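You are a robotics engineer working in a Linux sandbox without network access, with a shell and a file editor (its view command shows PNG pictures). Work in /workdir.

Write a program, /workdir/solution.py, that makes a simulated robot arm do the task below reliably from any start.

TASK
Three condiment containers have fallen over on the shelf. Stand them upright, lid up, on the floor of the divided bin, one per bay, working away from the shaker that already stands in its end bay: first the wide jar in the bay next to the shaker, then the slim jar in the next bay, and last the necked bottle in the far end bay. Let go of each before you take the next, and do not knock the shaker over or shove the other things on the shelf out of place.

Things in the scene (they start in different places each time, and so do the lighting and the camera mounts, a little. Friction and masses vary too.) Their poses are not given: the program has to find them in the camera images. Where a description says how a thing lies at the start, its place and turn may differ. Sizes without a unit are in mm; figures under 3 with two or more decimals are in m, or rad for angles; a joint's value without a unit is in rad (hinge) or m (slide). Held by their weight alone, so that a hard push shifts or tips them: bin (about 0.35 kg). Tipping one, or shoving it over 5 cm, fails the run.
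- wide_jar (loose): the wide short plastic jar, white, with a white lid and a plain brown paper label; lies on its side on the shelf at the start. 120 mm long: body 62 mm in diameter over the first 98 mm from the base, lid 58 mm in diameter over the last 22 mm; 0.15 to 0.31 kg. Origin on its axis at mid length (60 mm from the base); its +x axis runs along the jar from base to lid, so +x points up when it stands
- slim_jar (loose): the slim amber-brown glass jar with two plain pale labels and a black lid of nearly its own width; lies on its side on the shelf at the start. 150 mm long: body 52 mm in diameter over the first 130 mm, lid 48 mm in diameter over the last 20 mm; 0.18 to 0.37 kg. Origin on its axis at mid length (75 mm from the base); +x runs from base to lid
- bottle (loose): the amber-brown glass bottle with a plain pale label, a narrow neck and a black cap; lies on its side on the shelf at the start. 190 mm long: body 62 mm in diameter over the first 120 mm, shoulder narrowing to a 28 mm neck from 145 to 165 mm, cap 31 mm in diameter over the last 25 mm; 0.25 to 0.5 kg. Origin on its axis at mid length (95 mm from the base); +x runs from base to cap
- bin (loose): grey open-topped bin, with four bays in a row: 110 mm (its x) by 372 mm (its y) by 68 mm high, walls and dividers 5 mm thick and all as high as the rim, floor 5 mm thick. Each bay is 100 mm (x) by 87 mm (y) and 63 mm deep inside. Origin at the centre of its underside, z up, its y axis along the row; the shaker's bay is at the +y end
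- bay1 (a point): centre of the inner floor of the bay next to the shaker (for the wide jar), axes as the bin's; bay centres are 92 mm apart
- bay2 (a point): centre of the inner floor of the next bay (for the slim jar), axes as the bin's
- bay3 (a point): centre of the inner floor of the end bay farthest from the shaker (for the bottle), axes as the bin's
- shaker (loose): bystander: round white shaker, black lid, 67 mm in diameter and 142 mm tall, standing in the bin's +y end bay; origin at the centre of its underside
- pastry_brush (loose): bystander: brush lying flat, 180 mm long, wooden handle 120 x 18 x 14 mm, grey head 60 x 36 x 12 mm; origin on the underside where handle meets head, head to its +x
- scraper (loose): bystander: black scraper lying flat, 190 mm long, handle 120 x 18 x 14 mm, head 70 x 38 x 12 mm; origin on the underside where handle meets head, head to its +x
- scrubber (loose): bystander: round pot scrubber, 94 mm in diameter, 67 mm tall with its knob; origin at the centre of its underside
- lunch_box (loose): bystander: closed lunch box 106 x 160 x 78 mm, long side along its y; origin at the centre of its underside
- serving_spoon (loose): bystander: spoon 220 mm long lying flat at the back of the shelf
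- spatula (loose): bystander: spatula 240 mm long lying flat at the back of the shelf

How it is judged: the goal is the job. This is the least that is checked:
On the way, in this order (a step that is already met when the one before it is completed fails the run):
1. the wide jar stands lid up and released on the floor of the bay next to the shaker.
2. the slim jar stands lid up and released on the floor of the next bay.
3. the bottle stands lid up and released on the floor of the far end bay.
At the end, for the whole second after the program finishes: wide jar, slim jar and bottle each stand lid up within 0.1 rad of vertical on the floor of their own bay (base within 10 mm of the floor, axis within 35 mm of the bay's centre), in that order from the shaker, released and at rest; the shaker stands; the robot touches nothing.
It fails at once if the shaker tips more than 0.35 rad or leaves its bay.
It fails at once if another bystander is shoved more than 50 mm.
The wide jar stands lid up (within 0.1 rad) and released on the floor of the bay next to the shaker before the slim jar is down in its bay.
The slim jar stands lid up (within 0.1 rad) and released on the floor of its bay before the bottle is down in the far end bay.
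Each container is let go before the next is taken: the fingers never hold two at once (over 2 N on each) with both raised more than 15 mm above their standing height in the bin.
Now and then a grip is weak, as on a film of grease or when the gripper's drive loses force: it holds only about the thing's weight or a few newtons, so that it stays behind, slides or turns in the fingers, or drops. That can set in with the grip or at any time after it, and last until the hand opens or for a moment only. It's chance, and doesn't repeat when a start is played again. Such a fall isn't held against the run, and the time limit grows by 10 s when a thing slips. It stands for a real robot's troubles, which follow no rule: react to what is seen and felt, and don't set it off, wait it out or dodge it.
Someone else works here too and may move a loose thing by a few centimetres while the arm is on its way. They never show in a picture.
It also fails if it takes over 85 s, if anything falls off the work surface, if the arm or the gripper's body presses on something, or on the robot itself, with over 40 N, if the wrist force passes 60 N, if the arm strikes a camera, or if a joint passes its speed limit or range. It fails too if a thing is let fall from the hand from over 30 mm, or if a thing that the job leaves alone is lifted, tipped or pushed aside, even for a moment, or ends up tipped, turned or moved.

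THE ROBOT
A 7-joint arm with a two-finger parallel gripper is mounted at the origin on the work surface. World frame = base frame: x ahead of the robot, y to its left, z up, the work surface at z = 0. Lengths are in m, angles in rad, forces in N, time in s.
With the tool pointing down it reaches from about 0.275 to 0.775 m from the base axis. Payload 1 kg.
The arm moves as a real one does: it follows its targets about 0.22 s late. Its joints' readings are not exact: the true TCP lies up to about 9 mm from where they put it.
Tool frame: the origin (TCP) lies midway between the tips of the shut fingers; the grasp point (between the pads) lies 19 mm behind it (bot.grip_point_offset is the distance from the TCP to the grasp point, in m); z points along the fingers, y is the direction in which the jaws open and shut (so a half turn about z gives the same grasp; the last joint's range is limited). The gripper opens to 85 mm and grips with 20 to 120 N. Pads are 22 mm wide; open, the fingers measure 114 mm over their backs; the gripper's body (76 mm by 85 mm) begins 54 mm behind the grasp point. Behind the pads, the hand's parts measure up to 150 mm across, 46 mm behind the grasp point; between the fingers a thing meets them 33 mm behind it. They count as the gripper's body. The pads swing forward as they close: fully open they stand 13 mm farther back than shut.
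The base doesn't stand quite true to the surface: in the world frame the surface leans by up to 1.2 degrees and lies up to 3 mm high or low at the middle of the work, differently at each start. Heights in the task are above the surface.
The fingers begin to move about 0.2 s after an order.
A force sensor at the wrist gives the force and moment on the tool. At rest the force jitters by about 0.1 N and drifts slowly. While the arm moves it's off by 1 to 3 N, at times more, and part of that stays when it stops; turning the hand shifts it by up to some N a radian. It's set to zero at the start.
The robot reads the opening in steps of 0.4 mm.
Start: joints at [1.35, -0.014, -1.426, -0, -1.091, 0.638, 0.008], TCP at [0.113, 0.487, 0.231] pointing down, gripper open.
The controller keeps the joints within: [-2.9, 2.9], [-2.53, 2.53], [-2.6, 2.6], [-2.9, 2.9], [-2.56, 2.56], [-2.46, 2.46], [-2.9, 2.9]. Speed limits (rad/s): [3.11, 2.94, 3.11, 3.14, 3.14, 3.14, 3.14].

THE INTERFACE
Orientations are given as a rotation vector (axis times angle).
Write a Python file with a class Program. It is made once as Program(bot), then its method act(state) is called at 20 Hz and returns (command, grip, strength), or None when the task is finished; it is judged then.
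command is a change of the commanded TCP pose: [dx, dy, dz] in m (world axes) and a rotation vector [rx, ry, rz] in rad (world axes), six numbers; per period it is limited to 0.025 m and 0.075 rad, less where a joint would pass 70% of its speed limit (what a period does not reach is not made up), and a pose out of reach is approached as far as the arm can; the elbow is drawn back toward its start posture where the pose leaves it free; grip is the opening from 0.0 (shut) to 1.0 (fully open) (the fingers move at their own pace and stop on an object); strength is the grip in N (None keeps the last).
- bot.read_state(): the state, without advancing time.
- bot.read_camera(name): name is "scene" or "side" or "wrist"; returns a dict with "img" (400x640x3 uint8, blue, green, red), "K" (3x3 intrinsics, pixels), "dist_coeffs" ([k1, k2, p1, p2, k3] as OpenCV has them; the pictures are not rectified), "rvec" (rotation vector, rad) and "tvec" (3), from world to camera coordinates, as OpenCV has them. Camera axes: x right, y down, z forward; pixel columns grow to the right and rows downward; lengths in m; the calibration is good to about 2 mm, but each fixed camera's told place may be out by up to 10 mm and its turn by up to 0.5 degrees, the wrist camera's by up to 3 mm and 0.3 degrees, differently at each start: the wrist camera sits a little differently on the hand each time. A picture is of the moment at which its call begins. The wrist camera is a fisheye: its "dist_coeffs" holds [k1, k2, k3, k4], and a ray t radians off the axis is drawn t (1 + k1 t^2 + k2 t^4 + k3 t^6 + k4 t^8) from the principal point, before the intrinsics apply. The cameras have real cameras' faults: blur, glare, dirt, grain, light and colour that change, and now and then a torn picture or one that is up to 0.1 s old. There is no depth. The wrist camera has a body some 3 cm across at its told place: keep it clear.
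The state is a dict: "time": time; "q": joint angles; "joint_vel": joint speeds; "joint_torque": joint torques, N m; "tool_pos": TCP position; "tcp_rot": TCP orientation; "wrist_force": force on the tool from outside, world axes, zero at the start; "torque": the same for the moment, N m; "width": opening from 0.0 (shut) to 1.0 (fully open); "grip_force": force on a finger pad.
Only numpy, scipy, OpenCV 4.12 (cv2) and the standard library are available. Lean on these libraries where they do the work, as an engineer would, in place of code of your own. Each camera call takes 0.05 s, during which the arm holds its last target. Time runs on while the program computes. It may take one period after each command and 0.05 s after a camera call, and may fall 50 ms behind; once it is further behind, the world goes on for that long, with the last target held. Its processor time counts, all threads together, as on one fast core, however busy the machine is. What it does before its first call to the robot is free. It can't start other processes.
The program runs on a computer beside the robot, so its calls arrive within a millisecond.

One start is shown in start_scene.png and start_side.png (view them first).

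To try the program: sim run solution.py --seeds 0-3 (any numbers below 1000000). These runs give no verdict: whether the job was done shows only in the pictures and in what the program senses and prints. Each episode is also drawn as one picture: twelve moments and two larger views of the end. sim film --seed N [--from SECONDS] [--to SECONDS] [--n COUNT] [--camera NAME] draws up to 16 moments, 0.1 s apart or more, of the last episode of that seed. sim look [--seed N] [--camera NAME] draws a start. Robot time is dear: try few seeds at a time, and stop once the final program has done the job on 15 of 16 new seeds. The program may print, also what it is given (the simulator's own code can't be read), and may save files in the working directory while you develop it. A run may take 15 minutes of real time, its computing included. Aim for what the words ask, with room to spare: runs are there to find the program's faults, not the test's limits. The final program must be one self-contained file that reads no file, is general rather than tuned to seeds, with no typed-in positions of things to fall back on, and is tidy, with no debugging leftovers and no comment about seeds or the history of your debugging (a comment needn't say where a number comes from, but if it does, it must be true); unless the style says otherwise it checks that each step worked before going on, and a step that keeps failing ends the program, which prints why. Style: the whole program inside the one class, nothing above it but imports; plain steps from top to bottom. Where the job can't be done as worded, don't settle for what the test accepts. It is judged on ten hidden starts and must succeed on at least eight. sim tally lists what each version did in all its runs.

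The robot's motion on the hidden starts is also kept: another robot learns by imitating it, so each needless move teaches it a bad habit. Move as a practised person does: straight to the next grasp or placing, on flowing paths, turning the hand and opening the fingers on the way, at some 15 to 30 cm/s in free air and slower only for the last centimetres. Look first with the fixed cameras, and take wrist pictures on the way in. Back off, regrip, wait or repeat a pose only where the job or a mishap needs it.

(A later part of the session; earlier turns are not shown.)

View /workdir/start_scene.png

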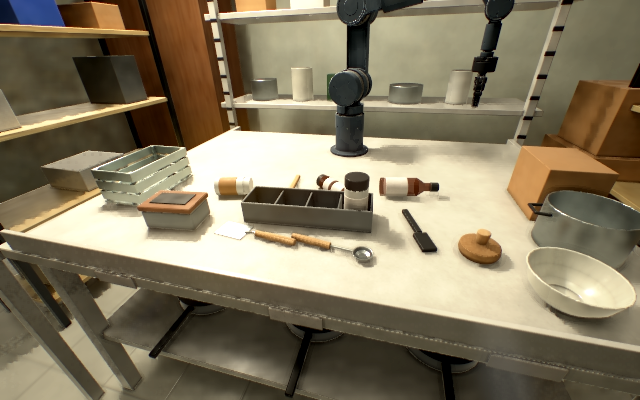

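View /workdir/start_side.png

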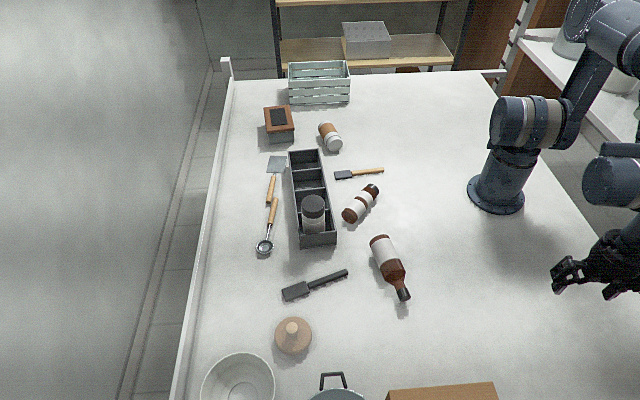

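```bash
cd /workdir; cat > solution.py <<'E'
from types import SimpleNamespace

import cv2
import numpy as np
from scipy.ndimage import gaussian_filter1d
from scipy.spatial.transform import Rotation


class Program:
    """Stands three fallen containers in the bays of the bin.

    A container is taken across its body with the hand leaning toward its lid, so that a quarter turn about the
    jaws stands it up with the hand still above the bin. The jaws stay level throughout, so a hand pose is
    (x, y, z, heading, lean). Things are found by matching models of their shapes to the pictures.
    """

    class Mishap(Exception):
        """A step did not work."""

    UP = np.array([0., 0., 1.])
    PERIOD, SPEED, TURN_SPEED = .05, .27, 1.2
    FULL_OPENING, STRENGTH = .085, 45.
    BAY_Y, FLOOR, RIM_HEIGHT = (.046, -.046, -.138), .005, .068
    WRIST_CAMERA = (.0795, .013, -.1424)

    # The arm: each joint's offset from the one before, its axis and its range.
    LINKS = np.array([(0, 0, 0), (0, 0, .289), (0, 0, .292), (0, .0078, 0), (0, 0, .4312), (0, 0, .1314),
                      (0, -.0117, .3124)])
    AXES = np.array([(0, 0, 1), (0, 1, 0), (0, -1, 0), (0, 0, 1), (0, -1, 0), (0, 1, 0), (0, 0, 1)])
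    RANGES = np.array([2.9, 2.53, 2.6, 2.9, 2.56, 2.46, 2.9])

    # A "look" is (log brightness, redness) relative to the shelf.
    TO_LOOK = np.array([[.25, .45, .3], [-1.7, 0, 1.7]])
    SHELF, WHITE, PAPER, AMBER = (0, 0), (-.05, 0), (-.4, 1.1), (-1., .9)
    BLACK, GREY, RIM, HOLLOW = (-1.1, 0), (-.7, -.05), (-.4, -.05), (-1., -.05)
    PROBES = 128

    # ------------------------------------------------------------------ the job

    def __init__(self, bot):
        self.bot = bot
        self.rng = np.random.default_rng(0)
        self.make_things()
        self.state = bot.read_state()
        self.home = np.array(self.state["q"])
        self.pose = self.measured_pose()
        self.opening = self.FULL_OPENING
        self.way_out = np.zeros(3)
        self.camera_shift = {"side": np.zeros(3), "scene": np.zeros(3), "wrist": np.zeros(3)}
        self.steps = self.job()

    def act(self, state):
        self.state = state
        return next(self.steps, None)

    def job(self):
        try:
            self.survey()
            for thing in self.containers:
                yield from self.stand_in_bay(thing)
            yield from self.withdraw()
            views = self.fixed_views()
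            for thing in self.containers:
                self.check_standing(thing, views)
            print("All three stand in their bays.")
        except self.Mishap as reason:
            print(f"Stopped: {reason}.")

    def stand_in_bay(self, thing):
        for _ in range(5):
            try:
                heading = yield from self.reach_for(thing)
                held = yield from self.grip(thing)
                yield from self.carry(thing, held, heading)
                yield from self.let_go(thing)
                views = self.fixed_views()
                self.register(views)
                self.check_standing(thing, views)
                return
            except self.Mishap as reason:
                print(f"At {self.state['time']:.1f} s: {reason}.")
                yield from self.let_go(thing)
                yield from self.withdraw()
                self.find_again(thing)
                if self.in_bay(thing):
                    return
        raise self.Mishap(f"the {thing.name} could not be stood in its bay")

    def survey(self):
        """Find everything with the fixed cameras."""
        views = self.fixed_views()
        self.things = []
        for thing in (self.lunch_box, self.bin, self.scrubber, self.bottle, self.slim, self.wide, self.brush,
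                      self.scraper):
            rest = self.lying(thing) if thing in self.containers else (thing.centre[2], np.eye(3))
            score = self.find(thing, views if thing in (self.bin, self.wide) else views[:1], *rest)
            if score < .9 and thing in (self.bin, *self.containers):
                raise self.Mishap(f"the {thing.name} is not to be seen")
            if thing is self.bin:
                self.register(views[1:])
            self.erase(thing, views)
            self.things.append(thing)
        self.wide.lid_votes = 0.
        self.vote_on_lid(self.lid_evidence(views[0]) + .4 * self.lid_evidence(views[1]))

    def reach_for(self, thing):
        """Move the open hand around a container, following it with the wrist camera. Returns the heading to place at."""
        grasp = self.choose_grasp(thing)
        move = self.plan_move(grasp.pose, grasp.way_in)
        thing.sightings, pictures, next_picture = [], 0, 0.
        while not move.done:
            to_go = np.linalg.norm(self.measured_pose()[:3] - move.goal[:3])
            if move.time > move.left_at:
                self.opening = grasp.opening
            if self.state["time"] >= next_picture and .035 < to_go < .3:
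                next_picture = self.state["time"] + .24
                view = self.take_picture("wrist")
                self.track(thing, view)
                near = [t for t in self.others(thing) if self.distance(t, move.goal[:3]) < .11]
                if near:
                    self.track(near[pictures % len(near)], view)
                pictures += 1
                move.goal = self.grasp_pose(thing, grasp, move.goal[3])
                change = np.abs(move.goal - move.path[-1])
                if change[:3].max() > .05 or change[3] > .5 or self.grasp_room(thing, grasp, move.goal) < min(
                        grasp.room - .003, .004):
                    self.way_out = grasp.way_in * max(0, 1 - to_go / .075)
                    grasp = self.choose_grasp(thing)
                    move = self.plan_move(grasp.pose, grasp.way_in)
            yield self.advance(move, self.settled(thing))
            if move.waited > 2:
                raise self.Mishap(f"the wrist camera lost the {thing.name}")
            if self.push(move) > 15:
                self.way_out = grasp.way_in
                self.pose = self.measured_pose()
                raise self.Mishap(f"the hand met something on its way to the {thing.name}")
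        self.way_out = grasp.way_in
        yield from self.wait(lambda: np.linalg.norm(self.measured_pose()[:3] - self.pose[:3]) < .006, .6)
        return grasp.place_heading

    def grip(self, thing):
        """Close the fingers. Returns the container's pose in the hand."""
        self.opening = 0.
        yield from self.wait(lambda: self.state["grip_force"] > .6 * self.STRENGTH, 1.2)
        if abs(self.gap() - 2 * thing.radius) > .006:
            raise self.Mishap(f"the fingers closed to {1000 * self.gap():.0f} mm on the {thing.name}")
        if self.state["grip_force"] < .3 * self.STRENGTH:
            raise self.Mishap(f"the grip on the {thing.name} is weak")
        held = self.in_hand(thing, self.state)
        held.base[1] = 0
        self.way_out = .035 * self.UP
        return held

    def carry(self, thing, held, heading):
        """Lift the container, stand it up on the way and lower it onto the floor of its bay."""
        way_in = (self.RIM_HEIGHT + .022) * self.UP
        move = self.plan_move(self.place_pose(thing, held, heading), way_in, thing, held)
        self.bin.sightings, gap, next_picture = [], self.gap(), self.state["time"] + .4
        while not move.done:
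            height = self.measured_pose()[2] - move.goal[2]
            if self.state["time"] >= next_picture and (move.time < move.gate or height > .06):
                next_picture = self.state["time"] + .24
                view = self.take_picture("wrist")
                self.track_held(thing, held, view)
                if np.linalg.norm(self.measured_pose()[:2] - move.goal[:2]) < .2:
                    self.track(self.bin, view)
                move.goal = self.place_pose(thing, held, heading)
            yield self.advance(move, True)
            if self.gap() < gap - .012:
                raise self.Mishap(f"the {thing.name} slipped out of the fingers")
            if self.push(move) > 10:
                break
        yield from self.touch_down(move)
        self.put_in_hand(thing, held, self.state)

    def touch_down(self, move):
        """Creep down until the load stands on something."""
        for _ in range(16):
            if self.push(move) > 4:
                break
            yield self.step_to(self.pose - (0, 0, .0007, 0, 0))
        goal = self.pose.copy()
        goal[2] = self.measured_pose()[2]
        yield self.step_to(goal)

    def let_go(self, thing):
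        self.opening = min(self.FULL_OPENING, 2 * thing.radius + .022)
        yield from self.wait(lambda: self.gap() > self.opening - .006, 1.2)
        self.way_out = -.06 * self.rotation(self.pose)[:, 2]

    def withdraw(self):
        """Take the hand clear of whatever is between the fingers."""
        move = self.timed_move(np.linspace(self.pose, self.pose + np.r_[1.3 * self.way_out, 0, 0], 12), .12)
        while not move.done:
            yield self.advance(move, True)
        self.way_out = np.zeros(3)
        yield from self.wait(lambda: np.linalg.norm(self.measured_pose()[:3] - self.pose[:3]) < .01, .5)

    def check_standing(self, thing, views):
        thing.rot = np.eye(3)
        share = self.fit(thing, views, self.others(thing), (.008, .008, .004, .1, .1, .001))
        if share < .35 or not self.in_bay(thing):
            raise self.Mishap(f"the {thing.name} is not seen standing in its bay")

    def in_bay(self, thing):
        offset = thing.pos - self.bay(thing)
        return thing.rot[2, 2] > np.cos(.15) and np.hypot(*offset[:2]) < .03 and abs(offset[2]) < .015

    def find_again(self, thing):
        views = self.fixed_views()
        for other in self.others(thing):
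            self.erase(other, views)
        if self.find(thing, views, *self.lying(thing)) < .9:
            raise self.Mishap(f"the {thing.name} is not to be seen")

    def bay(self, thing):
        return self.bin.pos + self.bin.rot @ (0, self.BAY_Y[self.containers.index(thing)], self.FLOOR)

    def others(self, thing):
        return [other for other in self.things if other is not thing]

    # ------------------------------------------------------------------ choosing grasps and paths

    def choose_grasp(self, thing):
        """The grasp with the best mix of room, joint margin and little turning, both at the pick and at the bay."""
        axis = thing.rot[:, 2]
        standing = axis[2] > .97
        azimuths = np.arange(12) * np.pi / 6 if standing else [np.arctan2(axis[1], axis[0])]
        grasps = [SimpleNamespace(slant=slant, flipped=flipped, height=height, standing=standing, azimuth=azimuth)
                  for azimuth in azimuths for flipped in (False, True)
                  for slant in (.45, .55, .65, .75)[standing::1 + standing] for height in thing.grip_heights]
        picks = np.array([self.grasp_pose(thing, g, g.azimuth + np.pi * g.flipped) for g in grasps])
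        picks[:, 3] = self.within_wrist_range(picks)
        openings = np.minimum(self.FULL_OPENING, 2 * thing.radius + np.array([.028, .016]))
        rooms = np.array([self.grasp_room(thing, SimpleNamespace(opening=o), picks) for o in openings])
        narrow = (rooms[0] < .008) & (rooms[1] > rooms[0] + .002)
        room = np.where(narrow, rooms[1], rooms[0])
        q_pick = self.joints_for(picks)
        cost = self.cramp(room) + self.strain(q_pick) + .3 * narrow + .5 * np.abs(q_pick - self.state["q"]).max(1)
        cost += [1.5 * abs(g.slant - .6) + 10 * abs(g.height - thing.grip_heights[0]) for g in grasps]

        row = np.arctan2(self.bin.rot[1, 1], self.bin.rot[0, 1])
        swings = np.array([-.3, 0, .3, .6])
        places = np.array([[self.place_pose(thing, self.planned_hold(g), row - np.pi * g.flipped - swing)
                            for swing in swings] for g in grasps])
        q_place = self.joints_for(places.reshape(-1, 5)).reshape(len(grasps), -1, 7)
        place_cost = self.cramp(self.room(places, openings[0], self.others(thing))) + self.strain(q_place)
        place_cost += .5 * np.abs(q_place - q_pick[:, None]).max(2) + .6 * np.abs(swings - .15)
        best = (cost + place_cost.min(1)).argmin()
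        grasp = grasps[best]
        grasp.pose, grasp.room, grasp.opening = picks[best], room[best], openings[int(narrow[best])]
        grasp.way_in = -.075 * self.rotation(grasp.pose)[:, 2]
        grasp.place_heading = places[best, place_cost[best].argmin(), 3]
        return grasp

    def planned_hold(self, grasp):
        angle = np.pi - grasp.slant if grasp.flipped else grasp.slant
        axis = np.array([np.cos(angle), 0, -np.sin(angle)])
        return SimpleNamespace(axis=axis, base=-self.bot.grip_point_offset * self.UP - grasp.height * axis)

    def grasp_pose(self, thing, grasp, near_heading):
        axis, held = thing.rot[:, 2], self.planned_hold(grasp)
        heading = near_heading
        if not grasp.standing:
            azimuth = np.arctan2(axis[1], axis[0]) + np.pi * grasp.flipped
            heading += (azimuth - heading + np.pi) % (2 * np.pi) - np.pi
        elevation = np.arctan2(axis[2], axis[:2] @ (np.cos(heading), np.sin(heading))) + np.pi / 2
        return self.pose_for(held, grasp.height, thing.pos + grasp.height * axis, heading,
                             elevation % (2 * np.pi) - np.pi / 2)

    def place_pose(self, thing, held, heading):
        return self.pose_for(held, .02, self.bay(thing) + .02 * self.UP, heading, np.pi / 2)

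    def pose_for(self, held, height, point, heading, elevation):
        """The hand pose that gives a held axis an elevation and brings its point at some height to a world point."""
        angle = np.pi / 2 - np.arctan2(held.axis[0], -held.axis[2])
        pose = np.r_[point, heading, angle - elevation]
        pose[:3] -= self.rotation(pose) @ (held.base + height * held.axis)
        return pose

    def within_wrist_range(self, poses):
        """The poses' headings, give or take a full turn, that leave the last joint nearest its middle."""
        bearing = np.arctan2(poses[..., 1], poses[..., 0])
        return bearing + (poses[..., 3] - bearing + np.pi) % (2 * np.pi) - np.pi

    def grasp_room(self, thing, grasp, poses):
        back = self.rotation(poses)[..., 2] @ np.eye(3, 5)
        return self.room(np.array([poses - d * back for d in (0, .03, .06)]), grasp.opening, self.others(thing)).min(0)

    def room(self, poses, opening, things, load=np.empty((0, 4))):
        """Least distance from the hand and its load to the things and to the clutter at the shelf's ends."""
        spheres = np.r_[self.hand_spheres(opening), load]
        points = spheres[:, :3] @ np.swapaxes(self.rotation(poses), -1, -2) + poses[..., None, :3]
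        gaps = np.minimum(np.maximum(.54 - np.abs(points[..., 1]), points[..., 2] - .15), points[..., 2] + .02)
        for thing in things:
            near = ((points - self.centre(thing)) ** 2).sum(-1) < (thing.reach + .1) ** 2
            gaps[near] = np.minimum(gaps[near], self.distance(thing, points[near]))
        return (gaps - spheres[:, 3]).min(-1)

    def cramp(self, room):
        return (np.maximum(.014 - room, 0) / .007) ** 2

    def strain(self, q):
        """Cost of joints near their limits or of a nearly straight elbow."""
        margin = np.minimum((self.RANGES - np.abs(q)).min(-1), -q[..., 2] - .15)
        return (np.maximum(.3 - margin, 0) / .12) ** 2

    def plan_move(self, goal, way_in, thing=None, held=None):
        """A move straight out, along the shortest arc that has room, and straight in to the goal."""
        load, opening = np.empty((0, 4)), self.FULL_OPENING
        if held:
            heights = np.linspace(.008, thing.length - .008, 8)
            radii, opening = np.interp(heights, *thing.profile) - .008, 2 * thing.radius
            rim = [np.cross(held.axis, (0, 1, 0)), (0, 1, 0), np.cross((0, 1, 0), held.axis), (0, -1, 0)]
            load = np.array([(*(held.base + h * held.axis + r * np.array(side)), .009)
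                             for h, r in zip(heights, radii) for side in rim])
        out, above = self.pose + np.r_[self.way_out, 0, 0], goal + np.r_[way_in, 0, 0]
        u = np.linspace(0, 1, 31)[:, None]
        turned = np.clip(u / .9, 0, 1)
        angles = out[3:] + (above[3:] - out[3:]) * (turned + turned ** 2 * (3 - 2 * turned)) / 2
        span = above[:3] - out[:3]
        scale = min(1, np.linalg.norm(span) / .15 + np.abs(above - out)[3:].max())
        arcs = []
        for rise in (0, .03, .06, .1, .15):
            for swerve in (0, -.07, .07):
                bump = np.array([swerve, 0, rise])
                first = out[:3] + .2 * span + scale * .5 * self.way_out + bump
                second = above[:3] - .15 * span + scale * .4 * way_in + bump
                line = ((1 - u) ** 3 * out[:3] + 3 * u * (1 - u) ** 2 * first + 3 * u ** 2 * (1 - u) * second
                        + u ** 3 * above[:3])
                arcs.append(np.c_[line, angles])
        arcs = np.array(arcs)
        probes = arcs[:, 3:-2:2]
        wanted = .014 + .022 * np.sin(np.pi * u[3:-2:2, 0])
        cost = (np.maximum(wanted - self.room(probes, opening, self.others(thing), load), 0) ** 2).max(1) / .008 ** 2
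        cost += self.strain(self.joints_for(probes[:, 1::3].reshape(-1, 5))).reshape(len(arcs), -1).max(1)
        cost += np.linalg.norm(np.diff(arcs[..., :3], axis=1), axis=2).sum(1) / .04
        return self.timed_move(np.r_[np.linspace(self.pose, out, 8)[:-1], arcs[cost.argmin()],
                                     np.linspace(above, goal, 16)[1:]], .035, 7, 37)

    def timed_move(self, poses, end_speed, left=0, gate=0):
        """Time a line of poses. It leaves its start at one index and waits, if it must, at the gate index."""
        steps = np.diff(poses, axis=0)
        lengths = np.linalg.norm(steps[:, :3], axis=1)
        gone = np.cumsum(lengths)
        speed = np.minimum(self.SPEED, np.minimum(end_speed + 1.4 * (gone[-1] - gone), .08 + 3 * gone))
        times = np.r_[0, np.cumsum(np.maximum(lengths / speed, np.hypot(*steps[:, 3:].T) / self.TURN_SPEED) + 1e-6)] + .15
        clock = np.arange(0, times[-1] + .15, self.PERIOD)
        path = gaussian_filter1d(np.array([np.interp(clock, times, c) for c in poses.T]).T, 1.7, axis=0, mode="nearest")
        path[0], path[-1] = poses[0], poses[-1]
        return SimpleNamespace(clock=clock, path=path, goal=poses[-1], offset=np.zeros(5), time=0., done=False,
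                               left_at=times[left], gate=times[gate], waited=0., last=None, forces=[])

    # ------------------------------------------------------------------ moving

    def advance(self, move, may_enter):
        """The next command of a move, bent toward its latest goal."""
        now = self.bot.read_state()["time"]
        elapsed = np.clip(now - (move.last or now), self.PERIOD, 2 * self.PERIOD)
        move.last = now
        lag = move.goal - move.path[-1] - move.offset
        most = elapsed * np.array([.08, .08, .08, .5, .5])
        move.offset += np.clip(.5 * lag, -most, most)
        aligned = np.abs(lag[:3]).max() < .008 and np.abs(lag[3:]).max() < .08
        if move.time <= move.gate < move.time + elapsed and not (may_enter and aligned):
            move.waited += elapsed
            move.time = move.gate
        else:
            move.time += elapsed
        blend = np.clip((move.time - move.left_at) / max(.7 * (move.gate - move.left_at), .01), 0, 1)
        target = np.array([np.interp(move.time, move.clock, c) for c in move.path.T]) + blend * move.offset
        wanted = target - self.pose
        command = self.step_to(target)
        short = np.linalg.norm(target - self.pose) / (np.linalg.norm(wanted) + 1e-9)
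        move.done = move.time >= move.clock[-1] and short < .01
        move.time -= elapsed * short
        return command

    def step_to(self, target):
        """A command toward a pose, kept within what the controller carries out in one period."""
        def twist(pose):
            turn = Rotation.from_matrix(self.rotation(pose) @ self.rotation(self.pose).T).as_rotvec()
            return np.r_[pose[:3] - self.pose[:3], turn]

        step = twist(target)
        rates = np.linalg.pinv(self.kinematics(np.array([self.state["q"]]))[2][0]) @ step
        excess = max(1, np.linalg.norm(step[:3]) / .024, np.linalg.norm(step[3:]) / .073, np.abs(rates).max() / .09)
        target = self.pose + (target - self.pose) / excess
        step, self.pose = twist(target), target
        return step, self.opening / self.FULL_OPENING, self.STRENGTH

    def wait(self, condition, seconds):
        deadline = self.state["time"] + seconds
        while not condition() and self.state["time"] < deadline:
            yield self.step_to(self.pose)

    def push(self, move):
        """Force on the hand beyond what it felt a moment ago."""
        move.forces.append(np.array(self.state["wrist_force"]))
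        if len(move.forces) < 10 or move.time < move.gate:
            return 0.
        return np.linalg.norm(move.forces[-1] - np.median(move.forces[-16:-3], 0))

    def gap(self):
        return self.FULL_OPENING * self.state["width"]

    def measured_pose(self):
        rot = Rotation.from_rotvec(self.state["tcp_rot"]).as_matrix()
        heading = np.arctan2(rot[0, 1], -rot[1, 1])
        middle = self.state["q"][0] - self.state["q"][6]
        heading = middle + (heading - middle + np.pi) % (2 * np.pi) - np.pi
        return np.r_[self.state["tool_pos"], heading, np.arctan2(-rot[2, 0], -rot[2, 2])]

    def rotation(self, poses):
        c, s, cl, sl = np.cos(poses[..., 3]), np.sin(poses[..., 3]), np.cos(poses[..., 4]), np.sin(poses[..., 4])
        return np.stack([c * cl, s, -c * sl, s * cl, -c, -s * sl, -sl, 0 * c, -cl], -1).reshape(*poses.shape[:-1], 3, 3)

    def kinematics(self, q):
        """TCP positions, rotations and Jacobians for rows of joint angles."""
        turns = Rotation.from_rotvec((q[..., None] * self.AXES).reshape(-1, 3)).as_matrix().reshape(-1, 7, 3, 3)
        rot, origins, axes = np.tile(np.eye(3), (len(q), 1, 1)), [0], []
        for i in range(7):
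            origins.append(origins[-1] + rot @ self.LINKS[i])
            axes.append(rot @ self.AXES[i])
            rot = rot @ turns[:, i]
        axes, origins = np.stack(axes, 1), np.stack(origins[1:], 1)
        jacobian = np.concatenate([np.cross(axes, origins[:, -1:] - origins), axes], 2).transpose(0, 2, 1)
        return origins[:, -1], rot * (-1, -1, 1), jacobian

    def joints_for(self, poses):
        """The joint angles the controller would settle on for each pose."""
        q = np.tile(self.home, (len(poses), 1))
        q[:, 0] = np.arctan2(poses[:, 1], poses[:, 0])
        q[:, 6] = q[:, 0] - poses[:, 3]
        for _ in range(8):
            pos, rot, jacobian = self.kinematics(q)
            turn = Rotation.from_matrix(self.rotation(poses) @ rot.transpose(0, 2, 1)).as_rotvec()
            pull = .5 * (self.home - q)[..., None]
            error = np.c_[poses[:, :3] - pos, turn][..., None] - jacobian @ pull
            transposed = jacobian.transpose(0, 2, 1)
            step = (pull + transposed @ np.linalg.solve(jacobian @ transposed + 1e-4 * np.eye(6), error))[..., 0]
            q += step / np.maximum(1, np.abs(step).max(1, keepdims=True) / .5)
        return q

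    # ------------------------------------------------------------------ keeping track of things

    def track(self, thing, view):
        """Update a resting thing's pose from a wrist picture. The median of three sightings drops stale pictures."""
        others, before = self.others(thing), (thing.pos, thing.rot)
        spread = (.01, .01, .008, .01, .01, .1)
        if thing.sightings:
            _, thing.pos, thing.rot = thing.sightings[-1]
        start = self.centre(thing), thing.rot
        results = [self.refine(thing, [view], others, *start, spread)]
        if results[0].score < thing.good_score:
            grid = start[0] + np.mgrid[-.06:.061:.012, -.06:.061:.012, 0:1].reshape(3, -1).T
            rots = Rotation.from_rotvec(np.linspace(-.04, .04, 7)[:, None] / thing.reach * self.UP).as_matrix() @ start[1]
            for centre, rot in self.search(thing, [view], *self.combine(grid, rots), 2):
                results.append(self.refine(thing, [view], others, centre, rot, spread))
                results[-1].score -= .1
        best = max(results, key=lambda result: result.score)
        thing.pos, thing.rot = before
        if best.share < .4 or best.score < thing.good_score - .35:
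            return
        thing.sightings = thing.sightings[-2:] + [(view.time, best.pos, best.rot)]
        marks = np.array([np.r_[pos, pos + .1 * rot[:, 1 if thing.boxes is not None else 2]] for _, pos, rot in thing.sightings])
        spreads = np.linalg.norm(marks[:, None] - marks, axis=2).sum(1) - 1e-4 * np.arange(len(marks))
        _, thing.pos, thing.rot = thing.sightings[spreads.argmin()]
        if thing is self.wide and abs(thing.rot[2, 2]) < .5:
            self.vote_on_lid(1.5 * self.lid_evidence(view))

    def settled(self, thing):
        """Whether the last two sightings are fresh and agree with the pose in use."""
        recent = thing.sightings[-2:]
        return (len(recent) == 2 and self.state["time"] - recent[-1][0] < .7
                and all(np.linalg.norm(pos - thing.pos) < .008 for _, pos, _ in recent))

    def track_held(self, thing, held, view):
        """Update a container's pose in the hand from a wrist picture."""
        self.put_in_hand(thing, held, view.state)
        result = self.refine(thing, [view], [], self.centre(thing), thing.rot, (.003, .003, .003, .03, .03, .03))
        if result.share > .4:
            seen = self.in_hand(thing, view.state)
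            held.base = (held.base + seen.base) / 2
            held.axis = (held.axis + seen.axis) / np.linalg.norm(held.axis + seen.axis)
        self.put_in_hand(thing, held, view.state)

    def in_hand(self, thing, state):
        to_hand = Rotation.from_rotvec(state["tcp_rot"]).inv()
        return SimpleNamespace(base=to_hand.apply(thing.pos - state["tool_pos"]), axis=to_hand.apply(thing.rot[:, 2]))

    def put_in_hand(self, thing, held, state):
        hand = Rotation.from_rotvec(state["tcp_rot"])
        thing.pos = hand.apply(held.base) + state["tool_pos"]
        thing.rot = (hand * Rotation.align_vectors(held.axis, self.UP)[0]).as_matrix()

    def vote_on_lid(self, evidence):
        """Swap the wide jar's ends, leaving its label where it is, if the evidence so far says so."""
        jar = self.wide
        jar.lid_votes += evidence
        if jar.lid_votes < 0:
            jar.lid_votes, jar.sightings = -jar.lid_votes, []
            jar.pos, jar.rot = jar.pos + .088 * jar.rot[:, 2], jar.rot * (-1, 1, -1)

    def lid_evidence(self, view):
        """Positive if the wide jar's white lid is at the end where it is thought to be.

        A cylinder's shading is the same all along its axis, so it goes on far past the label at the lid end only."""
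        jar = self.wide
        eye = (view.eye - jar.pos) @ jar.rot
        visible = np.arccos(min(1, jar.radius / np.hypot(*eye[:2])))
        turns = np.arctan2(eye[1], eye[0]) + np.linspace(-.8, .8, 9) * visible
        ring = .030 * np.c_[np.cos(turns), np.sin(turns), 0 * turns]
        beyond = np.array([[.037, .039, .041], [.048, .050, .051], [.060, .063, .066], [.068, .070, .072]])
        heights = .044 + np.array([beyond, -beyond]).ravel()
        points = (ring[:, None] + heights[:, None] * self.UP) @ jar.rot.T + jar.pos
        if self.in_sight(view, points.reshape(-1, 3), self.others(jar)).mean() < .9:
            return 0.
        seen = np.log(self.sample(view.image, self.project(view, points)).reshape(9, 2, 4, 3, 3).mean(3))
        at_lid, at_base = np.abs(seen[:, :, 1:] - seen[:, :, :1]).mean((0, 2, 3))
        return (at_base - at_lid) / (at_base + at_lid + .02)

    def register(self, views):
        """Shift fixed cameras so that they see the bin where it is known to be."""
        known = self.bin.pos, self.bin.rot
        for view in views:
            if self.fit(self.bin, [view], self.others(self.bin), (.012, .012, .012, .005, .005, .02)) > .35:
                self.camera_shift[view.camera] += known[0] - self.bin.pos
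                view.eye += known[0] - self.bin.pos
            self.bin.pos, self.bin.rot = known

    # ------------------------------------------------------------------ finding things in pictures

    def fixed_views(self):
        return [self.take_picture("side"), self.take_picture("scene")]

    def take_picture(self, camera):
        state = self.bot.read_state()
        shot = self.bot.read_camera(camera)
        rot = Rotation.from_rotvec(shot["rvec"]).as_matrix()
        image = cv2.GaussianBlur(np.float32(shot["img"]), (0, 0), .7) + 6
        looks = cv2.GaussianBlur(cv2.transform(cv2.log(image), self.TO_LOOK), (0, 0), 1.5 if camera == "wrist" else .7)
        hand = self.hand_spheres(self.FULL_OPENING * min(state["width"], 1))[:-1]
        hand[:, :3] = Rotation.from_rotvec(state["tcp_rot"]).apply(hand[:, :3]) + state["tool_pos"]
        return SimpleNamespace(camera=camera, time=state["time"], state=state, image=image, looks=looks, hand=hand,
                               K=np.array(shot["K"]), lens=np.array(shot["dist_coeffs"]), rot=rot,
                               eye=self.camera_shift[camera] - rot.T @ np.array(shot["tvec"]))

    def find(self, thing, views, height, rot):
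        """Search the whole work area for a thing that rests with its centre at a height. Returns its score."""
        step = max(.014, thing.reach / 9)
        grid = np.mgrid[.2:.82:step, -.52:.52:step, height:height + 1][..., 0].transpose(1, 2, 0)
        seen = self.sample(cv2.blur(views[0].looks, (3, 3)), self.project(views[0], grid))
        seen -= np.median(seen, (0, 1))
        salient = seen[..., 1] > .22 if thing.looks[..., 1].std() > .03 else seen[..., 0] < -.3
        grid = grid[cv2.dilate(np.uint8(salient), cv2.getStructuringElement(cv2.MORPH_ELLIPSE, (5, 5))) > 0]
        if not len(grid):
            return 0.
        turns = 1 if thing.boxes is None and abs(rot[2, 2]) > .99 else 20 if thing.reach < .15 else 32
        rots = Rotation.from_rotvec(np.arange(turns)[:, None] * 2 * np.pi / turns * self.UP).as_matrix() @ rot
        best = max((self.refine(thing, views, self.others(thing), *pose, (.01, .01, .004, .005, .005, .15))
                    for pose in self.search(thing, views, *self.combine(grid, rots), 5)), key=lambda r: r.score)
        thing.pos, thing.rot, thing.sightings = best.pos, best.rot, []
        return best.score

    def lying(self, thing):
        return thing.radius, Rotation.from_rotvec((0, np.pi / 2, 0)).as_matrix()

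    def combine(self, centres, rots):
        return np.repeat(centres, len(rots), 0), np.tile(rots, (len(centres), 1, 1))

    def erase(self, thing, views):
        """Paint a found thing over with shelf, so that it can't be taken for another."""
        for view in views:
            hull = cv2.convexHull(np.int32(np.round(self.project(view, thing.edges[0] @ thing.rot.T + thing.pos))))
            around = self.sample(view.looks, hull.mean(0) + 1.4 * (hull - hull.mean(0)))[:, 0]
            shelf = float(np.percentile(around[:, 0], 65)), float(np.median(around[:, 1]))
            cv2.fillConvexPoly(view.looks, hull, shelf)
            cv2.polylines(view.looks, [hull], True, shelf, 2)

    def search(self, thing, views, centres, rots, count):
        """The few best distinct poses near the given ones, as (centre, rot)."""
        scores, tries = self.match(thing, views[0], centres, rots, self.PROBES // 2), 20
        for scale, keep in ((1, 6 * count), (.6, 3 * count), (.35, 2 * count)):
            best = np.repeat(self.leaders(scores, centres, rots, keep), tries)
            jitter = self.rng.normal(size=(len(best), 3)) * (.007, .007, .012 / thing.reach) * scale
            jitter[::tries] = 0
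            centres = centres[best] + jitter * (1, 1, 0)
            rots = Rotation.from_rotvec(jitter * self.UP).as_matrix() @ rots[best]
            scores = np.average([self.match(thing, view, centres, rots, self.PROBES) for view in views], 0,
                                (2, 1)[:len(views)])
            best = scores.reshape(-1, tries).argmax(1) + np.arange(0, len(scores), tries)
            scores, centres, rots = scores[best], centres[best], rots[best]
        return [(centres[i], rots[i]) for i in self.leaders(scores, centres, rots, count)
                if scores[i] > scores.max() - .12]

    def leaders(self, scores, centres, rots, count):
        """Indices of the best poses that differ from each other."""
        scores, found = scores.copy(), []
        while len(found) < count and scores.max() > -1:
            i = scores.argmax()
            found.append(i)
            near = np.flatnonzero(((centres - centres[i]) ** 2).sum(1) < .02 ** 2)
            scores[near[np.einsum("mij,ij->m", rots[near], rots[i]) > 2.85]] = -1
        return np.array(found)

    def match(self, thing, view, centres, rots, probes):
        """Correlation of the picture with the thing's looks, for many poses at once."""
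        centres, rots = np.float32(centres), np.float32(rots)
        eye = np.einsum("mi,mij->mj", np.float32(view.eye) - centres, rots)
        template = (eye @ np.float32(self.directions.T)).argmax(1)
        points = thing.spots[template, :probes] @ rots.transpose(0, 2, 1).copy() + centres[:, None]
        pixels = self.project(view, points)
        seen = np.concatenate([self.sample(view.looks, pixels[i:i + 30000]) for i in range(0, len(pixels), 30000)])
        seen -= np.full((1, probes), 1 / probes, np.float32) @ seen
        seen, model = seen.reshape(len(seen), -1), thing.looks[template, :probes].reshape(len(seen), -1)
        joint, power, own = (np.einsum("ij,ij->i", a, b) for a, b in ((seen, model), (seen, seen), (model, model)))
        return joint / np.sqrt((power + .02 * probes) * (own + 1e-6))

    def refine(self, thing, views, others, centre, rot, spread):
        """Fit a guessed pose to each view in turn, ending with the first, and score it by edges and looks."""
        thing.pos, thing.rot = centre - rot @ thing.centre, rot
        shares, looks = [], []
        for view in views[::-1]:
            shares.append(self.fit(thing, [view], others, spread))
            looks.append(self.match(thing, view, self.centre(thing)[None], thing.rot[None], self.PROBES)[0])
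        share, look = np.average([shares, looks], 1, (1, 2)[-len(views):])
        return SimpleNamespace(pos=thing.pos, rot=thing.rot, share=share, score=share + look)

    def fit(self, thing, views, others, spread):
        """Move the thing until its edges lie on those in the pictures. Returns the share of them found in place.

        spread says how far the pose may be out: shifts, then turns about the centre, in world axes."""
        total, firmness = np.zeros(6), np.diag(np.array(spread) ** -2.)
        for window in (thing.reach / 10, thing.reach / 20, .002):
            centre = self.centre(thing)
            rows = np.concatenate([self.measure_edges(thing, view, others, window) for view in views])
            if len(rows) < 20:
                return 0.
            jacobian, (error, strength, worth) = rows[:, :6], rows[:, 6:].T
            tolerance = np.maximum(.4 * window * np.linalg.norm(jacobian[:, :3], axis=1), .7)
            change = np.zeros(6)
            for scale in (3, 2, 1, 1):
                weight = strength * worth / (1 + ((error - jacobian @ change) / (scale * tolerance)) ** 2) ** 2 / 4
                change = np.linalg.solve((jacobian.T * weight) @ jacobian + firmness,
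                                         jacobian.T @ (weight * error) - firmness @ total)
            total += change
            thing.rot = Rotation.from_rotvec(change[3:]).as_matrix() @ thing.rot
            thing.pos = centre + change[:3] - thing.rot @ thing.centre
        return np.average(strength * (np.abs(error - jacobian @ change) < 1.7 * tolerance), weights=worth)

    def measure_edges(self, thing, view, others, window):
        """Look across each visible edge for the step in look that it should show.

        One row per edge point: pixels moved per pose change (6), pixels off, strength, worth."""
        points, tangent, across, step = self.visible_edges(thing, view, others)
        if not len(points):
            return np.empty((0, 9))
        pixels = self.project(view, points)
        slopes = (self.project(view, points[:, None] + 1e-4 * np.eye(3)) - pixels[:, None]) / 1e-4
        along = np.einsum("ni,nij->nj", tangent, slopes)
        along /= np.linalg.norm(along, axis=1, keepdims=True)
        normal = along[:, ::-1] * (1, -1)
        normal *= np.sign(np.einsum("ni,nij,nj->n", across, slopes, normal))[:, None]
        gain = np.einsum("nij,nj->ni", slopes, normal)

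        window = np.maximum(window * np.linalg.norm(gain, axis=1), 1.5)
        half = int(min(window.max() * 1.5, 36)) + 3
        offsets = np.arange(-half, half + 1.)
        line = pixels[:, None] + offsets[:, None] * normal[:, None]
        profile = sum(self.sample(view.image, line + shift * along[:, None]) for shift in (-1.5, 0, 1.5))
        contrast = (profile[:, 2:] - profile[:, :-2]) / cv2.blur(profile, (9, 1))[:, 1:-1] @ self.TO_LOOK.T
        size = np.linalg.norm(step, axis=1, keepdims=True)
        response = np.where(size > .2, np.einsum("nij,nj->ni", contrast, step / (size + 1e-9)), np.abs(contrast[..., 0]))
        peaks = (response[:, 1:-1] >= response[:, :-2]) & (response[:, 1:-1] >= response[:, 2:])
        merit = peaks * np.sqrt(np.maximum(response[:, 1:-1], 0)) * np.exp(-.5 * (offsets[2:-2] / window[:, None]) ** 2)
        i = merit.argmax(1)
        a, b, c = (response[np.arange(len(i)), i + j] for j in range(3))
        error = offsets[i + 2] + np.clip(.5 * (a - c) / (a - 2 * b + c - 1e-9), -.5, .5)
        strength = np.clip(b / .12, 0, 1) * (merit.max(1) > 0)
        return np.c_[gain, np.cross(points - self.centre(thing), gain), error, strength, np.where(size > .2, 1, .5)]

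    def visible_edges(self, thing, view, others):
        """The edge points that the camera should see, their tangents, directions across and steps in look."""
        point, tangent, left, right, left_look, right_look, behind = thing.edges
        ray = (view.eye - thing.pos) @ thing.rot - point
        ray /= np.linalg.norm(ray, axis=1, keepdims=True)
        sees_left, sees_right = (left * ray).sum(1) > 0, (right * ray).sum(1) > 0
        step = np.where(sees_left[:, None], left_look, behind) - np.where(sees_right[:, None], right_look, behind)
        keep = np.flatnonzero(((sees_left != sees_right) | (sees_left & step.any(1)))
                              & (np.abs((tangent * ray).sum(1)) < .97))
        point = point @ thing.rot.T + thing.pos
        keep = keep[self.in_sight(view, point[keep], others, thing)]
        return point[keep], tangent[keep] @ thing.rot.T, np.cross(ray[keep], tangent[keep]) @ thing.rot.T, step[keep]

    def in_sight(self, view, points, others, own=None):
        """Which points are inside the picture and hidden neither by a thing nor by the hand."""
        depth = np.linalg.norm(view.eye - points, axis=1, keepdims=True)
        ray = (view.eye - points) / depth
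        trace = points[:, None] + ray[:, None] * np.minimum(np.geomspace(.006, .3, 14), depth)[..., None]
        clear = (np.abs(self.project(view, points) - (320, 200)) < (290, 192)).all(1)
        if own is not None:
            clear &= self.distance(own, trace).min(1) > -.001
        for other in others:
            offset = self.centre(other) - points
            near = clear & ((offset ** 2).sum(1) - (offset * ray).sum(1) ** 2 < other.reach ** 2)
            if near.any():
                clear[near] = self.distance(other, trace[near]).min(1) > .002
        centres = view.hand[:, :3] - view.eye
        along = np.clip(-ray @ centres.T, 0, depth)
        miss = (centres ** 2).sum(1) + 2 * along * (ray @ centres.T) + along ** 2
        return clear & (miss > (view.hand[:, 3] + .003) ** 2).all(1)

    def project(self, view, points):
        """Pixels of world points. (OpenCV's projectPoints also builds Jacobians, which the search has no time for.)"""
        x, y, z = view.rot.astype(points.dtype) @ (points.reshape(-1, 3) - view.eye.astype(points.dtype)).T
        k, K = view.lens.tolist(), view.K.tolist()
        if view.camera == "wrist":
            r = np.sqrt(x * x + y * y) + 1e-9
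            t = np.arctan2(r, z)
            s = t * t
            scale = t / r * (1 + s * (k[0] + s * (k[1] + s * (k[2] + s * k[3]))))
        else:
            s = np.minimum((x * x + y * y) / (z * z), 2)
            scale = (1 + s * (k[0] + s * (k[1] + s * k[4]))) / z
        pixels = np.stack([K[0][0] * scale * x + K[0][2], K[1][1] * scale * y + K[1][2]], -1)
        return pixels.reshape(*points.shape[:-1], 2)

    def sample(self, image, pixels):
        return cv2.remap(image, np.float32(pixels), None, cv2.INTER_LINEAR, borderMode=cv2.BORDER_REPLICATE)

    # ------------------------------------------------------------------ shapes

    def make_things(self):
        k = np.arange(400) + .5
        z, turn = 1 - k / 200, k * np.pi * (3 - np.sqrt(5))
        self.directions = np.c_[np.sqrt(1 - z * z) * np.cos(turn), np.sqrt(1 - z * z) * np.sin(turn), z]
        W, P, A, B, G = self.WHITE, self.PAPER, self.AMBER, self.BLACK, self.GREY
        self.wide = self.round_thing("wide jar", [
            (0, 31, W), (14, 31.3, P), (74, 31.3, W), (97, 31, G), (98, 29, W), (120, 29, W)])
        self.slim = self.round_thing("slim jar", [
            (0, 26, A), (12, 26.3, W), (60, 26.3, A), (73, 26.3, W), (105, 26.3, A), (130, 26, A), (130, 24, B),
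            (150, 24, B)])
        self.bottle = self.round_thing("bottle", [
            (0, 31, A), (12, 31.3, W), (85, 31.3, A), (120, 31, A), (145, 14, A), (165, 14, B), (165, 15.5, B),
            (190, 15.5, B)])
        self.scrubber = self.round_thing("scrubber", [(0, 47, P), (20, 47, P), (34, 28, P), (34, 13, P), (67, 13, P)])
        bays = [((0, y, 34), (100, 87, 68)) for y in (-138, -46, 46, 138)]
        shaker = [((0, 138, 90), (66, 66, 44), W, W), ((0, 138, 130), (66, 66, 36), B, B)]
        self.bin = self.box_thing("bin", [((0, 0, 34), (110, 372, 68), self.RIM, G)], bays, shaker)
        self.brush = self.box_thing("brush", [((-60, 0, 7), (120, 18, 14), P, P), ((30, 0, 6), (60, 36, 12), G, G)])
        self.scraper = self.box_thing("scraper", [((-60, 0, 7), (120, 18, 14), B, B), ((35, 0, 6), (70, 38, 12), B, B)])
        self.lunch_box = self.box_thing("lunch box", [
            ((0, 0, 31), (96, 150, 62), G, G), ((0, 0, 69), (106, 160, 14), P, P), ((0, 0, 77), (55, 105, 2), B, B)])
        self.containers = [self.wide, self.slim, self.bottle]
        self.wide.grip_heights = (.086, .091)
        self.slim.grip_heights = (.100, .090, .114)
        self.bottle.grip_heights = (.104, .095, .111)
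        self.bin.good_score = self.scrubber.good_score = .9

    def round_thing(self, name, rows):
        """A solid of revolution about its z axis, from rows of (height, radius, look from there on) in mm."""
        z = np.array([0] + [row[0] for row in rows] + [rows[-1][0]]) / 1000
        r = np.array([0] + [row[1] for row in rows] + [0]) / 1000
        looks = [rows[0][2]] + [row[2] for row in rows]
        length = np.hypot(np.diff(z), np.diff(r))
        edges, step = [], np.pi / 12

        def point(i, turn, u=0.):
            radius = r[i] + u * (r[i + 1] - r[i])
            return np.array([radius * np.cos(turn), radius * np.sin(turn), z[i] + u * (z[i + 1] - z[i])])

        def normal(i, turn):
            rise = z[i + 1] - z[i]
            return np.array([rise * np.cos(turn), rise * np.sin(turn), r[i] - r[i + 1]]) / length[i]

        for turn in np.arange(24) * step:
            for i in range(1, len(looks)):
                edges.append((point(i, turn), (-np.sin(turn), np.cos(turn), 0), normal(i, turn), normal(i - 1, turn),
                              looks[i], looks[i - 1], self.SHELF))
                count = round((z[i + 1] - z[i]) / .008)
                for u in (np.arange(count) + .5) / max(count, 1):
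                    edges.append((point(i, turn, u), (point(i, turn, 1) - point(i, turn)) / length[i],
                                  normal(i, turn - step / 2), normal(i, turn + step / 2), looks[i], looks[i],
                                  self.SHELF))
        return self.make_thing(name, edges, lambda p: np.array(looks)[np.searchsorted(z[1:-1], p[..., 2])],
                               profile=(z[1:-1], r[1:-1]), radius=r[1], length=z[-1], boxes=None)

    def box_thing(self, name, boxes, hollows=(), contents=()):
        """Boxes (centre, size, top look, side look) in mm, with open-topped hollows and contents that have no edges."""
        edges = []

        def add_edge(centre, size, a, b, sign, *looks):
            along = np.cross(a, b)
            count = int(np.ceil(abs(along @ size) / 14))
            for u in (np.arange(count) + .5) / count - .5:
                edges.append(((centre + (a / 2 + b / 2 + u * along) * size) / 1000, sign * along, a, sign * b, *looks))

        for side in np.array([(1., 0, 0), (0, 1, 0), (-1, 0, 0), (0, -1, 0)]):
            for centre, size, top_look, side_look in boxes:
                add_edge(centre, size, self.UP, side, 1, top_look, side_look, self.SHELF)
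                add_edge(centre, size, -self.UP, side, 1, side_look, side_look, self.SHELF)
                add_edge(centre, size, np.cross(self.UP, side), side, 1, side_look, side_look, self.SHELF)
            for centre, size in hollows:
                add_edge(centre, size, self.UP, side, -1, self.RIM, self.HOLLOW, self.HOLLOW)
        boxes = [*boxes, *contents]
        solids = np.array([box[:2] for box in boxes]) / 1000

        def look_at(p):
            nearest = (np.abs(p[..., None, :] - solids[:, 0]) - solids[:, 1] / 2).max(-1).argmin(-1)
            return np.array([box[3] for box in boxes])[nearest]

        return self.make_thing(name, edges, look_at, boxes=solids)

    def make_thing(self, name, edges, look_at, **shape):
        """An edge point is (point, tangent, left normal, right normal, left look, right look, look behind)."""
        thing = SimpleNamespace(name=name, pos=np.zeros(3), rot=np.eye(3), sightings=[], good_score=1.25, **shape)
        thing.edges = [np.array(column, float) for column in zip(*edges)]
        low, high = thing.edges[0].min(0), thing.edges[0].max(0)
        if thing.boxes is not None:
            high[2] = (thing.boxes[:, 0, 2] + thing.boxes[:, 1, 2] / 2).max()
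        thing.centre = (low + high) / 2
        thing.reach = np.linalg.norm(thing.edges[0] - thing.centre, axis=1).max()

        # One template per direction of view, by ray casting: spots on the thing and in a halo around it.
        toward = self.directions[:, None]
        spots = self.rng.uniform(low - .012, high + .012, (len(toward), 300, 3)) + 2 * thing.reach * toward
        nearest, gap = spots.copy(), np.ones(spots.shape[:2])
        for _ in range(24):
            ahead = self.distance(thing, spots)
            closer = (ahead < gap) & (gap > .001)
            nearest[closer], gap[closer] = spots[closer], ahead[closer]
            spots -= toward * np.maximum(.9 * ahead, .003)[..., None]
        usable = np.argsort((gap > .001) & (np.abs(gap - .009) > .007), axis=1, kind="stable")[:, :self.PROBES, None]
        nearest, gap = np.take_along_axis(nearest, usable, 1), np.take_along_axis(gap[..., None], usable, 1)
        looks = np.where(gap > .001, self.SHELF, look_at(nearest))
        looks -= looks.mean(1, keepdims=True)
        thing.spots = np.float32(nearest - thing.centre)
        thing.looks = np.float32(looks / np.sqrt((looks ** 2).sum((1, 2), keepdims=True) + 1e-6))
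        return thing

    def centre(self, thing):
        return thing.pos + thing.rot @ thing.centre

    def distance(self, thing, points):
        """Signed distance from world points to a thing."""
        x, y, z = np.moveaxis((points - thing.pos) @ thing.rot, -1, 0)
        if thing.boxes is None:
            parts = [(np.hypot(x, y) - np.interp(z, *thing.profile), np.abs(z - thing.length / 2) - thing.length / 2)]
        else:
            parts = [[np.abs(p - c) - s / 2 for p, c, s in zip((x, y, z), *box)] for box in thing.boxes]
        return np.min([np.sqrt((np.maximum(gaps, 0) ** 2).sum(0)) + np.minimum(np.max(gaps, 0), 0) for gaps in parts], 0)

    def hand_spheres(self, opening):
        """The hand as spheres (x, y, z, radius) in the tool frame; the last is the wrist camera."""
        w = opening / 2
        z = -.1017 + np.sqrt(.0575 ** 2 - (w - .0055) ** 2)
        rods = [((.005, w + .006, z + .039, .0065), (.005, w + .007, z + .008, .0075), 4),      # pad
                ((.007, w + .010, z, .008), (.007, w + .025, z - .007, .008), 2),               # knuckle
                ((.007, w + .025, z - .018, .009), (.007, .060, -.112, .011), 3),               # outer link
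                ((.013, w + .005, z - .003, .007), (.013, .020, -.094, .007), 4),               # inner link
                ((.011, .020, -.106, .020), (.013, .016, -.150, .027), 3)]                      # body
        quarter = np.concatenate([np.linspace(*rod) for rod in rods])
        wrist = [(0, 0, -.19, .045), (0, 0, -.24, .05), (0, 0, -.312, .08), (*self.WRIST_CAMERA, .02)]
        return np.concatenate([quarter * (sx, sy, 1, 1) for sx in (1, -1) for sy in (1, -1)] + [wrist])
E
sed -i 's/thing = SimpleNamespace(name=name, pos=/thing = self.Thing(name=name, pos=/' solution.py
python3 - <<'E'
s=open('/workdir/solution.py').read()
s=s.replace('''        """A step did not work."""
''','''        """A step did not work."""

    class Thing(SimpleNamespace):
        """A thing's shape, looks and latest pose."""
        __eq__ = object.__eq__
''')
open('/workdir/solution.py','w').write(s)
E
cat > devtail.py <<'E'

import pickle, time, os, traceback
Base = Program
class Program(Base):
    def __init__(s, bot):
        s.ticks=[]; s.pics=[]; s.ev=[]
        class B:
            grip_point_offset=bot.grip_point_offset
            def read_state(_): return bot.read_state()
            def read_camera(_,n):
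                st=bot.read_state(); c=bot.read_camera(n); s.pics.append(dict(cam=n,state=st,shot=c,fits=[],shift=s.camera_shift[n].copy(),poses=s.snap())); return c
        Base.__init__(s,B())
    def snap(s): return {t.name:(t.pos.copy(),t.rot.copy()) for t in getattr(s,'things',[])}
    def make_things(s):
        Base.make_things(s)
    def log(s,*a): s.ev.append('%.2f '%s.state['time']+' '.join(str(np.round(x,3)) if isinstance(x,(float,np.floating,np.ndarray)) else str(x) for x in a))
    def refine(s,thing,views,*a,**k):
        r=Base.refine(s,thing,views,*a,**k)
        s.pics[-1]['fits'].append((thing.name,r.pos.copy(),r.rot.copy(),r.share,r.score)); return r
    def choose_grasp(s,t):
        t0=time.process_time(); g=Base.choose_grasp(s,t)
        s.log('GRASP',t.name,'B' if g.flipped else 'A',g.slant,g.height,'open',g.opening,'room',g.room,g.pose,'place',g.place_heading,'cpu',time.process_time()-t0); return g
    def plan_move(s,*a,**k):
        t0=time.process_time(); m=Base.plan_move(s,*a,**k); s.log('MOVE',m.goal,'T',m.clock[-1],'gate',m.gate,'top',m.path[:,2].max(),'cpu',time.process_time()-t0); return m
    def track(s,t,v,*a):
        n=len(s.pics[-1]['fits']); t0=time.process_time(); r=Base.track(s,t,v,*a); f=s.pics[-1]['fits'][n:]
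        if f:
            b=max(f,key=lambda x:x[4])
            s.log('  track',t.name,'n',len(f),'share',b[3],'score',b[4],(b[1]*1000).round(1),b[2][:,2 if t.boxes is None else 1],'->',(t.pos*1000).round(1),'ms',round(1000*(time.process_time()-t0)), getattr(t,'lid_votes',''))
        return r
    def track_held(s,t,h,v):
        n=len(s.pics[-1]['fits']); r=Base.track_held(s,t,h,v); f=s.pics[-1]['fits'][n:]; b=max(f,key=lambda x:x[4])
        x=s.in_hand(SimpleNamespace(pos=b[1],rot=b[2]),v.state)
        s.log('  held',len(f),'share',b[3],'score',b[4],(x.base*1000).round(1),x.axis,'->',(h.base*1000).round(1),h.axis); return r
    def check_standing(s,t,views,*a):
        try: return Base.check_standing(s,t,views,*a)
        finally: s.log('STAND',t.name,'off',((t.pos-s.bay(t))@s.bin.rot*1000).round(1),t.rot[:,2],'shift',np.round(np.r_[s.camera_shift['side'],s.camera_shift['scene']]*1000))
    def grip(s,t):
        s.log('CLOSE'); h=yield from Base.grip(s,t); s.log('GRIPPED',s.gap(),s.state['grip_force'],(h.base*1000).round(1),h.axis); return h
    def let_go(s,t,*a):
        s.log('OPEN',s.measured_pose(),s.pose); yield from Base.let_go(s,t,*a)
    def save(s):
        pickle.dump(dict(ticks=s.ticks,pics=s.pics,ev=s.ev,end=s.snap()),open('/workdir/runs/new.pkl','wb'))
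    def act(s,state):
        try: r=Base.act(s,state)
        except Exception: traceback.print_exc(); print(traceback.format_exc()); r=None
        s.ticks.append((state,s.pose.copy(),s.opening))
        if not hasattr(s,'fh'): s.fh=open('/workdir/runs/new.log','wb'); s.np=0; s.ne=0
        pickle.dump((s.ticks[-1],s.pics[s.np:],s.ev[s.ne:]),s.fh); s.fh.flush(); s.np=len(s.pics); s.ne=len(s.ev)
        return r
E
cat > go.sh <<'E'
#!/bin/bash
# usage: go.sh seed...
cd /workdir; mkdir -p runs; cat solution.py devtail.py > dev.py
for s in "$@"; do sim run dev.py --seeds $s; mv runs/new.log runs/$s.log; done
E
chmod +x go.sh
cat > lg.py <<'E'
import pickle,sys,numpy as np,cv2
np.set_printoptions(precision=3,suppress=True,linewidth=170)
def load(seed):
    f=open('/workdir/runs/%s.log'%seed,'rb'); T=[];P=[];E=[]
    while True:
        try: t,p,e=pickle.load(f)
        except Exception: break
        T.append(t);P+=p;E+=e
    return T,P,E
if __name__=='__main__':
    T,P,E=load(sys.argv[1]); m=sys.argv[2] if len(sys.argv)>2 else 'e'
    a,b=(float(sys.argv[3]),float(sys.argv[4])) if len(sys.argv)>3 else (0,999)
    if m in 'eE':
        for e in E:
            if a<=float(e.split()[0])<=b and (m=='e' or '  track' not in e and '  held' not in e): print(e)
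    if m=='t':
        for s,p,o in T:
            if a<=s['time']<=b: print('%.2f'%s['time'],(s['tool_pos']*1000).round(1),'cmd',(p[:3]*1000).round(1),p[3:].round(2),'F',s['wrist_force'].round(1),'M',s['torque'].round(2),'w %.1f/%.0f g %.1f'%(s['width']*85,o*1000,s['grip_force']))
E
cat > off.py <<'E'
import os,pickle,glob,time,hashlib,inspect,numpy as np,cv2
cv2.setNumThreads(1)
np.set_printoptions(precision=3,suppress=True,linewidth=170)
from solution import Program
from scipy.spatial.transform import Rotation as R
from lg import load
class Bot:
    grip_point_offset=.0187
    def __init__(s,d): s.d=d
    def read_state(s): return s.d['state']
    def read_camera(s,n): return s.d[n]
_mk=Program.make_things
def cached(s):
    h=hashlib.md5(''.join(inspect.getsource(f) for f in (_mk,Program.round_thing,Program.box_thing,Program.make_thing)).encode()+repr((s.SHELF,s.WHITE,s.PAPER,s.AMBER,s.BLACK,s.GREY,s.RIM,s.HOLLOW,s.PROBES)).encode()).hexdigest()
    f='/tmp/things_%s.pkl'%h
    if not os.path.exists(f):
        k=set(vars(s)); _mk(s); pickle.dump({a:b for a,b in vars(s).items() if a not in k},open(f,'wb'))
    vars(s).update(pickle.load(open(f,'rb')))
Program.make_things=cached
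def mk(d): return Program(Bot(d))
def draw(P,v,things,sc=1,g=.6,col=(0,255,0)):
    im=cv2.resize(np.uint8(255*(np.clip(v.image-6,0,255)/255)**g),None,fx=sc,fy=sc,interpolation=cv2.INTER_CUBIC)
    for t in things:
        pts=P.visible_edges(t,v,[o for o in things if o is not t])[0]
        if len(pts):
            for u in P.project(v,pts): cv2.circle(im,tuple(np.int32(np.round(u*sc+(sc-1)/2))),1,col,-1)
    return im
def replay(P,p):
    P.bot=Bot({'state':p['state'],p['cam']:p['shot']}); P.state=p['state']; P.camera_shift[p['cam']]=p['shift'].copy()
    al=[P.lunch_box,P.bin,P.scrubber,P.bottle,P.slim,P.wide,P.brush,P.scraper]; P.things=[]
    for t in al:
        if t.name in p['poses']: t.pos,t.rot=p['poses'][t.name]; P.things.append(t)
    return P.take_picture(p['cam'])
if __name__=='__main__':
    import sys
    T,pics,E=load(sys.argv[1]); a,b=float(sys.argv[2]),float(sys.argv[3]); st=int(sys.argv[4]) if len(sys.argv)>4 else 1
    P=mk({'state':T[0][0]}); ims=[]
    for p in [p for p in pics if a<=p['state']['time']<=b][::st][:16]:
        v=replay(P,p); best={}
        for f in p['fits']:
            if f[0] not in best or f[4]>best[f[0]][4]: best[f[0]]=f
        show=[]
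        for t in P.things:
            if t.name in best: t.pos,t.rot=best[t.name][1:3]; show.append(t)
        im=draw(P,v,show or P.things); cv2.putText(im,'%.2f '%v.time+' '.join('%s %.2f/%.2f'%(k[:4],f[3],f[4]) for k,f in best.items()),(3,20),0,.6,(0,255,255),2); ims.append(im)
    n=3 if len(ims)<=12 else 4
    while len(ims)%n: ims.append(ims[0]*0)
    cv2.imwrite('m.png',np.vstack([np.hstack(ims[i:i+n]) for i in range(0,len(ims),n)]))
E
cat > tplan.py <<'E'
from off import *
for f in sorted(glob.glob('data/s_*')):
    P=mk(pickle.load(open(f,'rb'))); t0=time.process_time(); P.survey(); print(f,'%.2f'%(time.process_time()-t0))
    for t in P.containers:
        t0=time.process_time(); g=P.choose_grasp(t); t1=time.process_time(); m=P.plan_move(g.pose,g.way_in); t2=time.process_time()
        r1=P.room(m.path[m.clock<m.gate][8:],.085,P.things).min(); q1=P.joints_for(m.path)
        P.pose=g.pose; P.way_out=.035*P.UP; h=P.planned_hold(g); goal=P.place_pose(t,h,g.place_heading); m2=P.plan_move(goal,.09*P.UP,t,h)
        q2=P.joints_for(m2.path); q=np.r_[q1,q2]
        print('  %-8s %s a%.2f s%.3f o%.0f room %.0f/%.0f/%.0f psi %.2f>%.2f T %.1f %.1f top %.2f %.2f marg %.2f q3max %.2f cpu %.0f %.0f'%(t.name,'AB'[g.flipped],g.slant,g.height,g.opening*1000,g.room*1000,r1*1000,1000*P.room(goal,.084,P.others(t)),g.pose[3],goal[3],m.clock[-1],m2.clock[-1],m.path[:,2].max(),m2.path[:,2].max(),(P.RANGES-abs(q)).min(),q[:,2].max(),1000*(t1-t0),1000*(t2-t1)))
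        t.pos,t.rot=P.bay(t),np.eye(3); P.pose=goal; P.way_out=-.06*P.rotation(goal)[:,2]; P.state=dict(P.state,q=q2[-1])
E
export OMP_NUM_THREADS=1 OPENBLAS_NUM_THREADS=1; python3 tplan.py
```

```text
data/s_00.pkl 1.20
Traceback (most recent call last):
  File "/workdir/tplan.py", line 5, in <module>
    t0=time.process_time(); g=P.choose_grasp(t); t1=time.process_time(); m=P.plan_move(g.pose,g.way_in); t2=time.process_time()
                              ~~~~~~~~~~~~~~^^^
  File "/workdir/solution.py", line 235, in choose_grasp
    for slant in (.45, .55, .65, .75)[standing::1 + standing] for height in thing.grip_heights]
                 ~~~~~~~~~~~~~~~~~~~~^^^^^^^^^^^^^^^^^^^^^^^^
TypeError: slice indices must be integers or None or have an __index__ method
```

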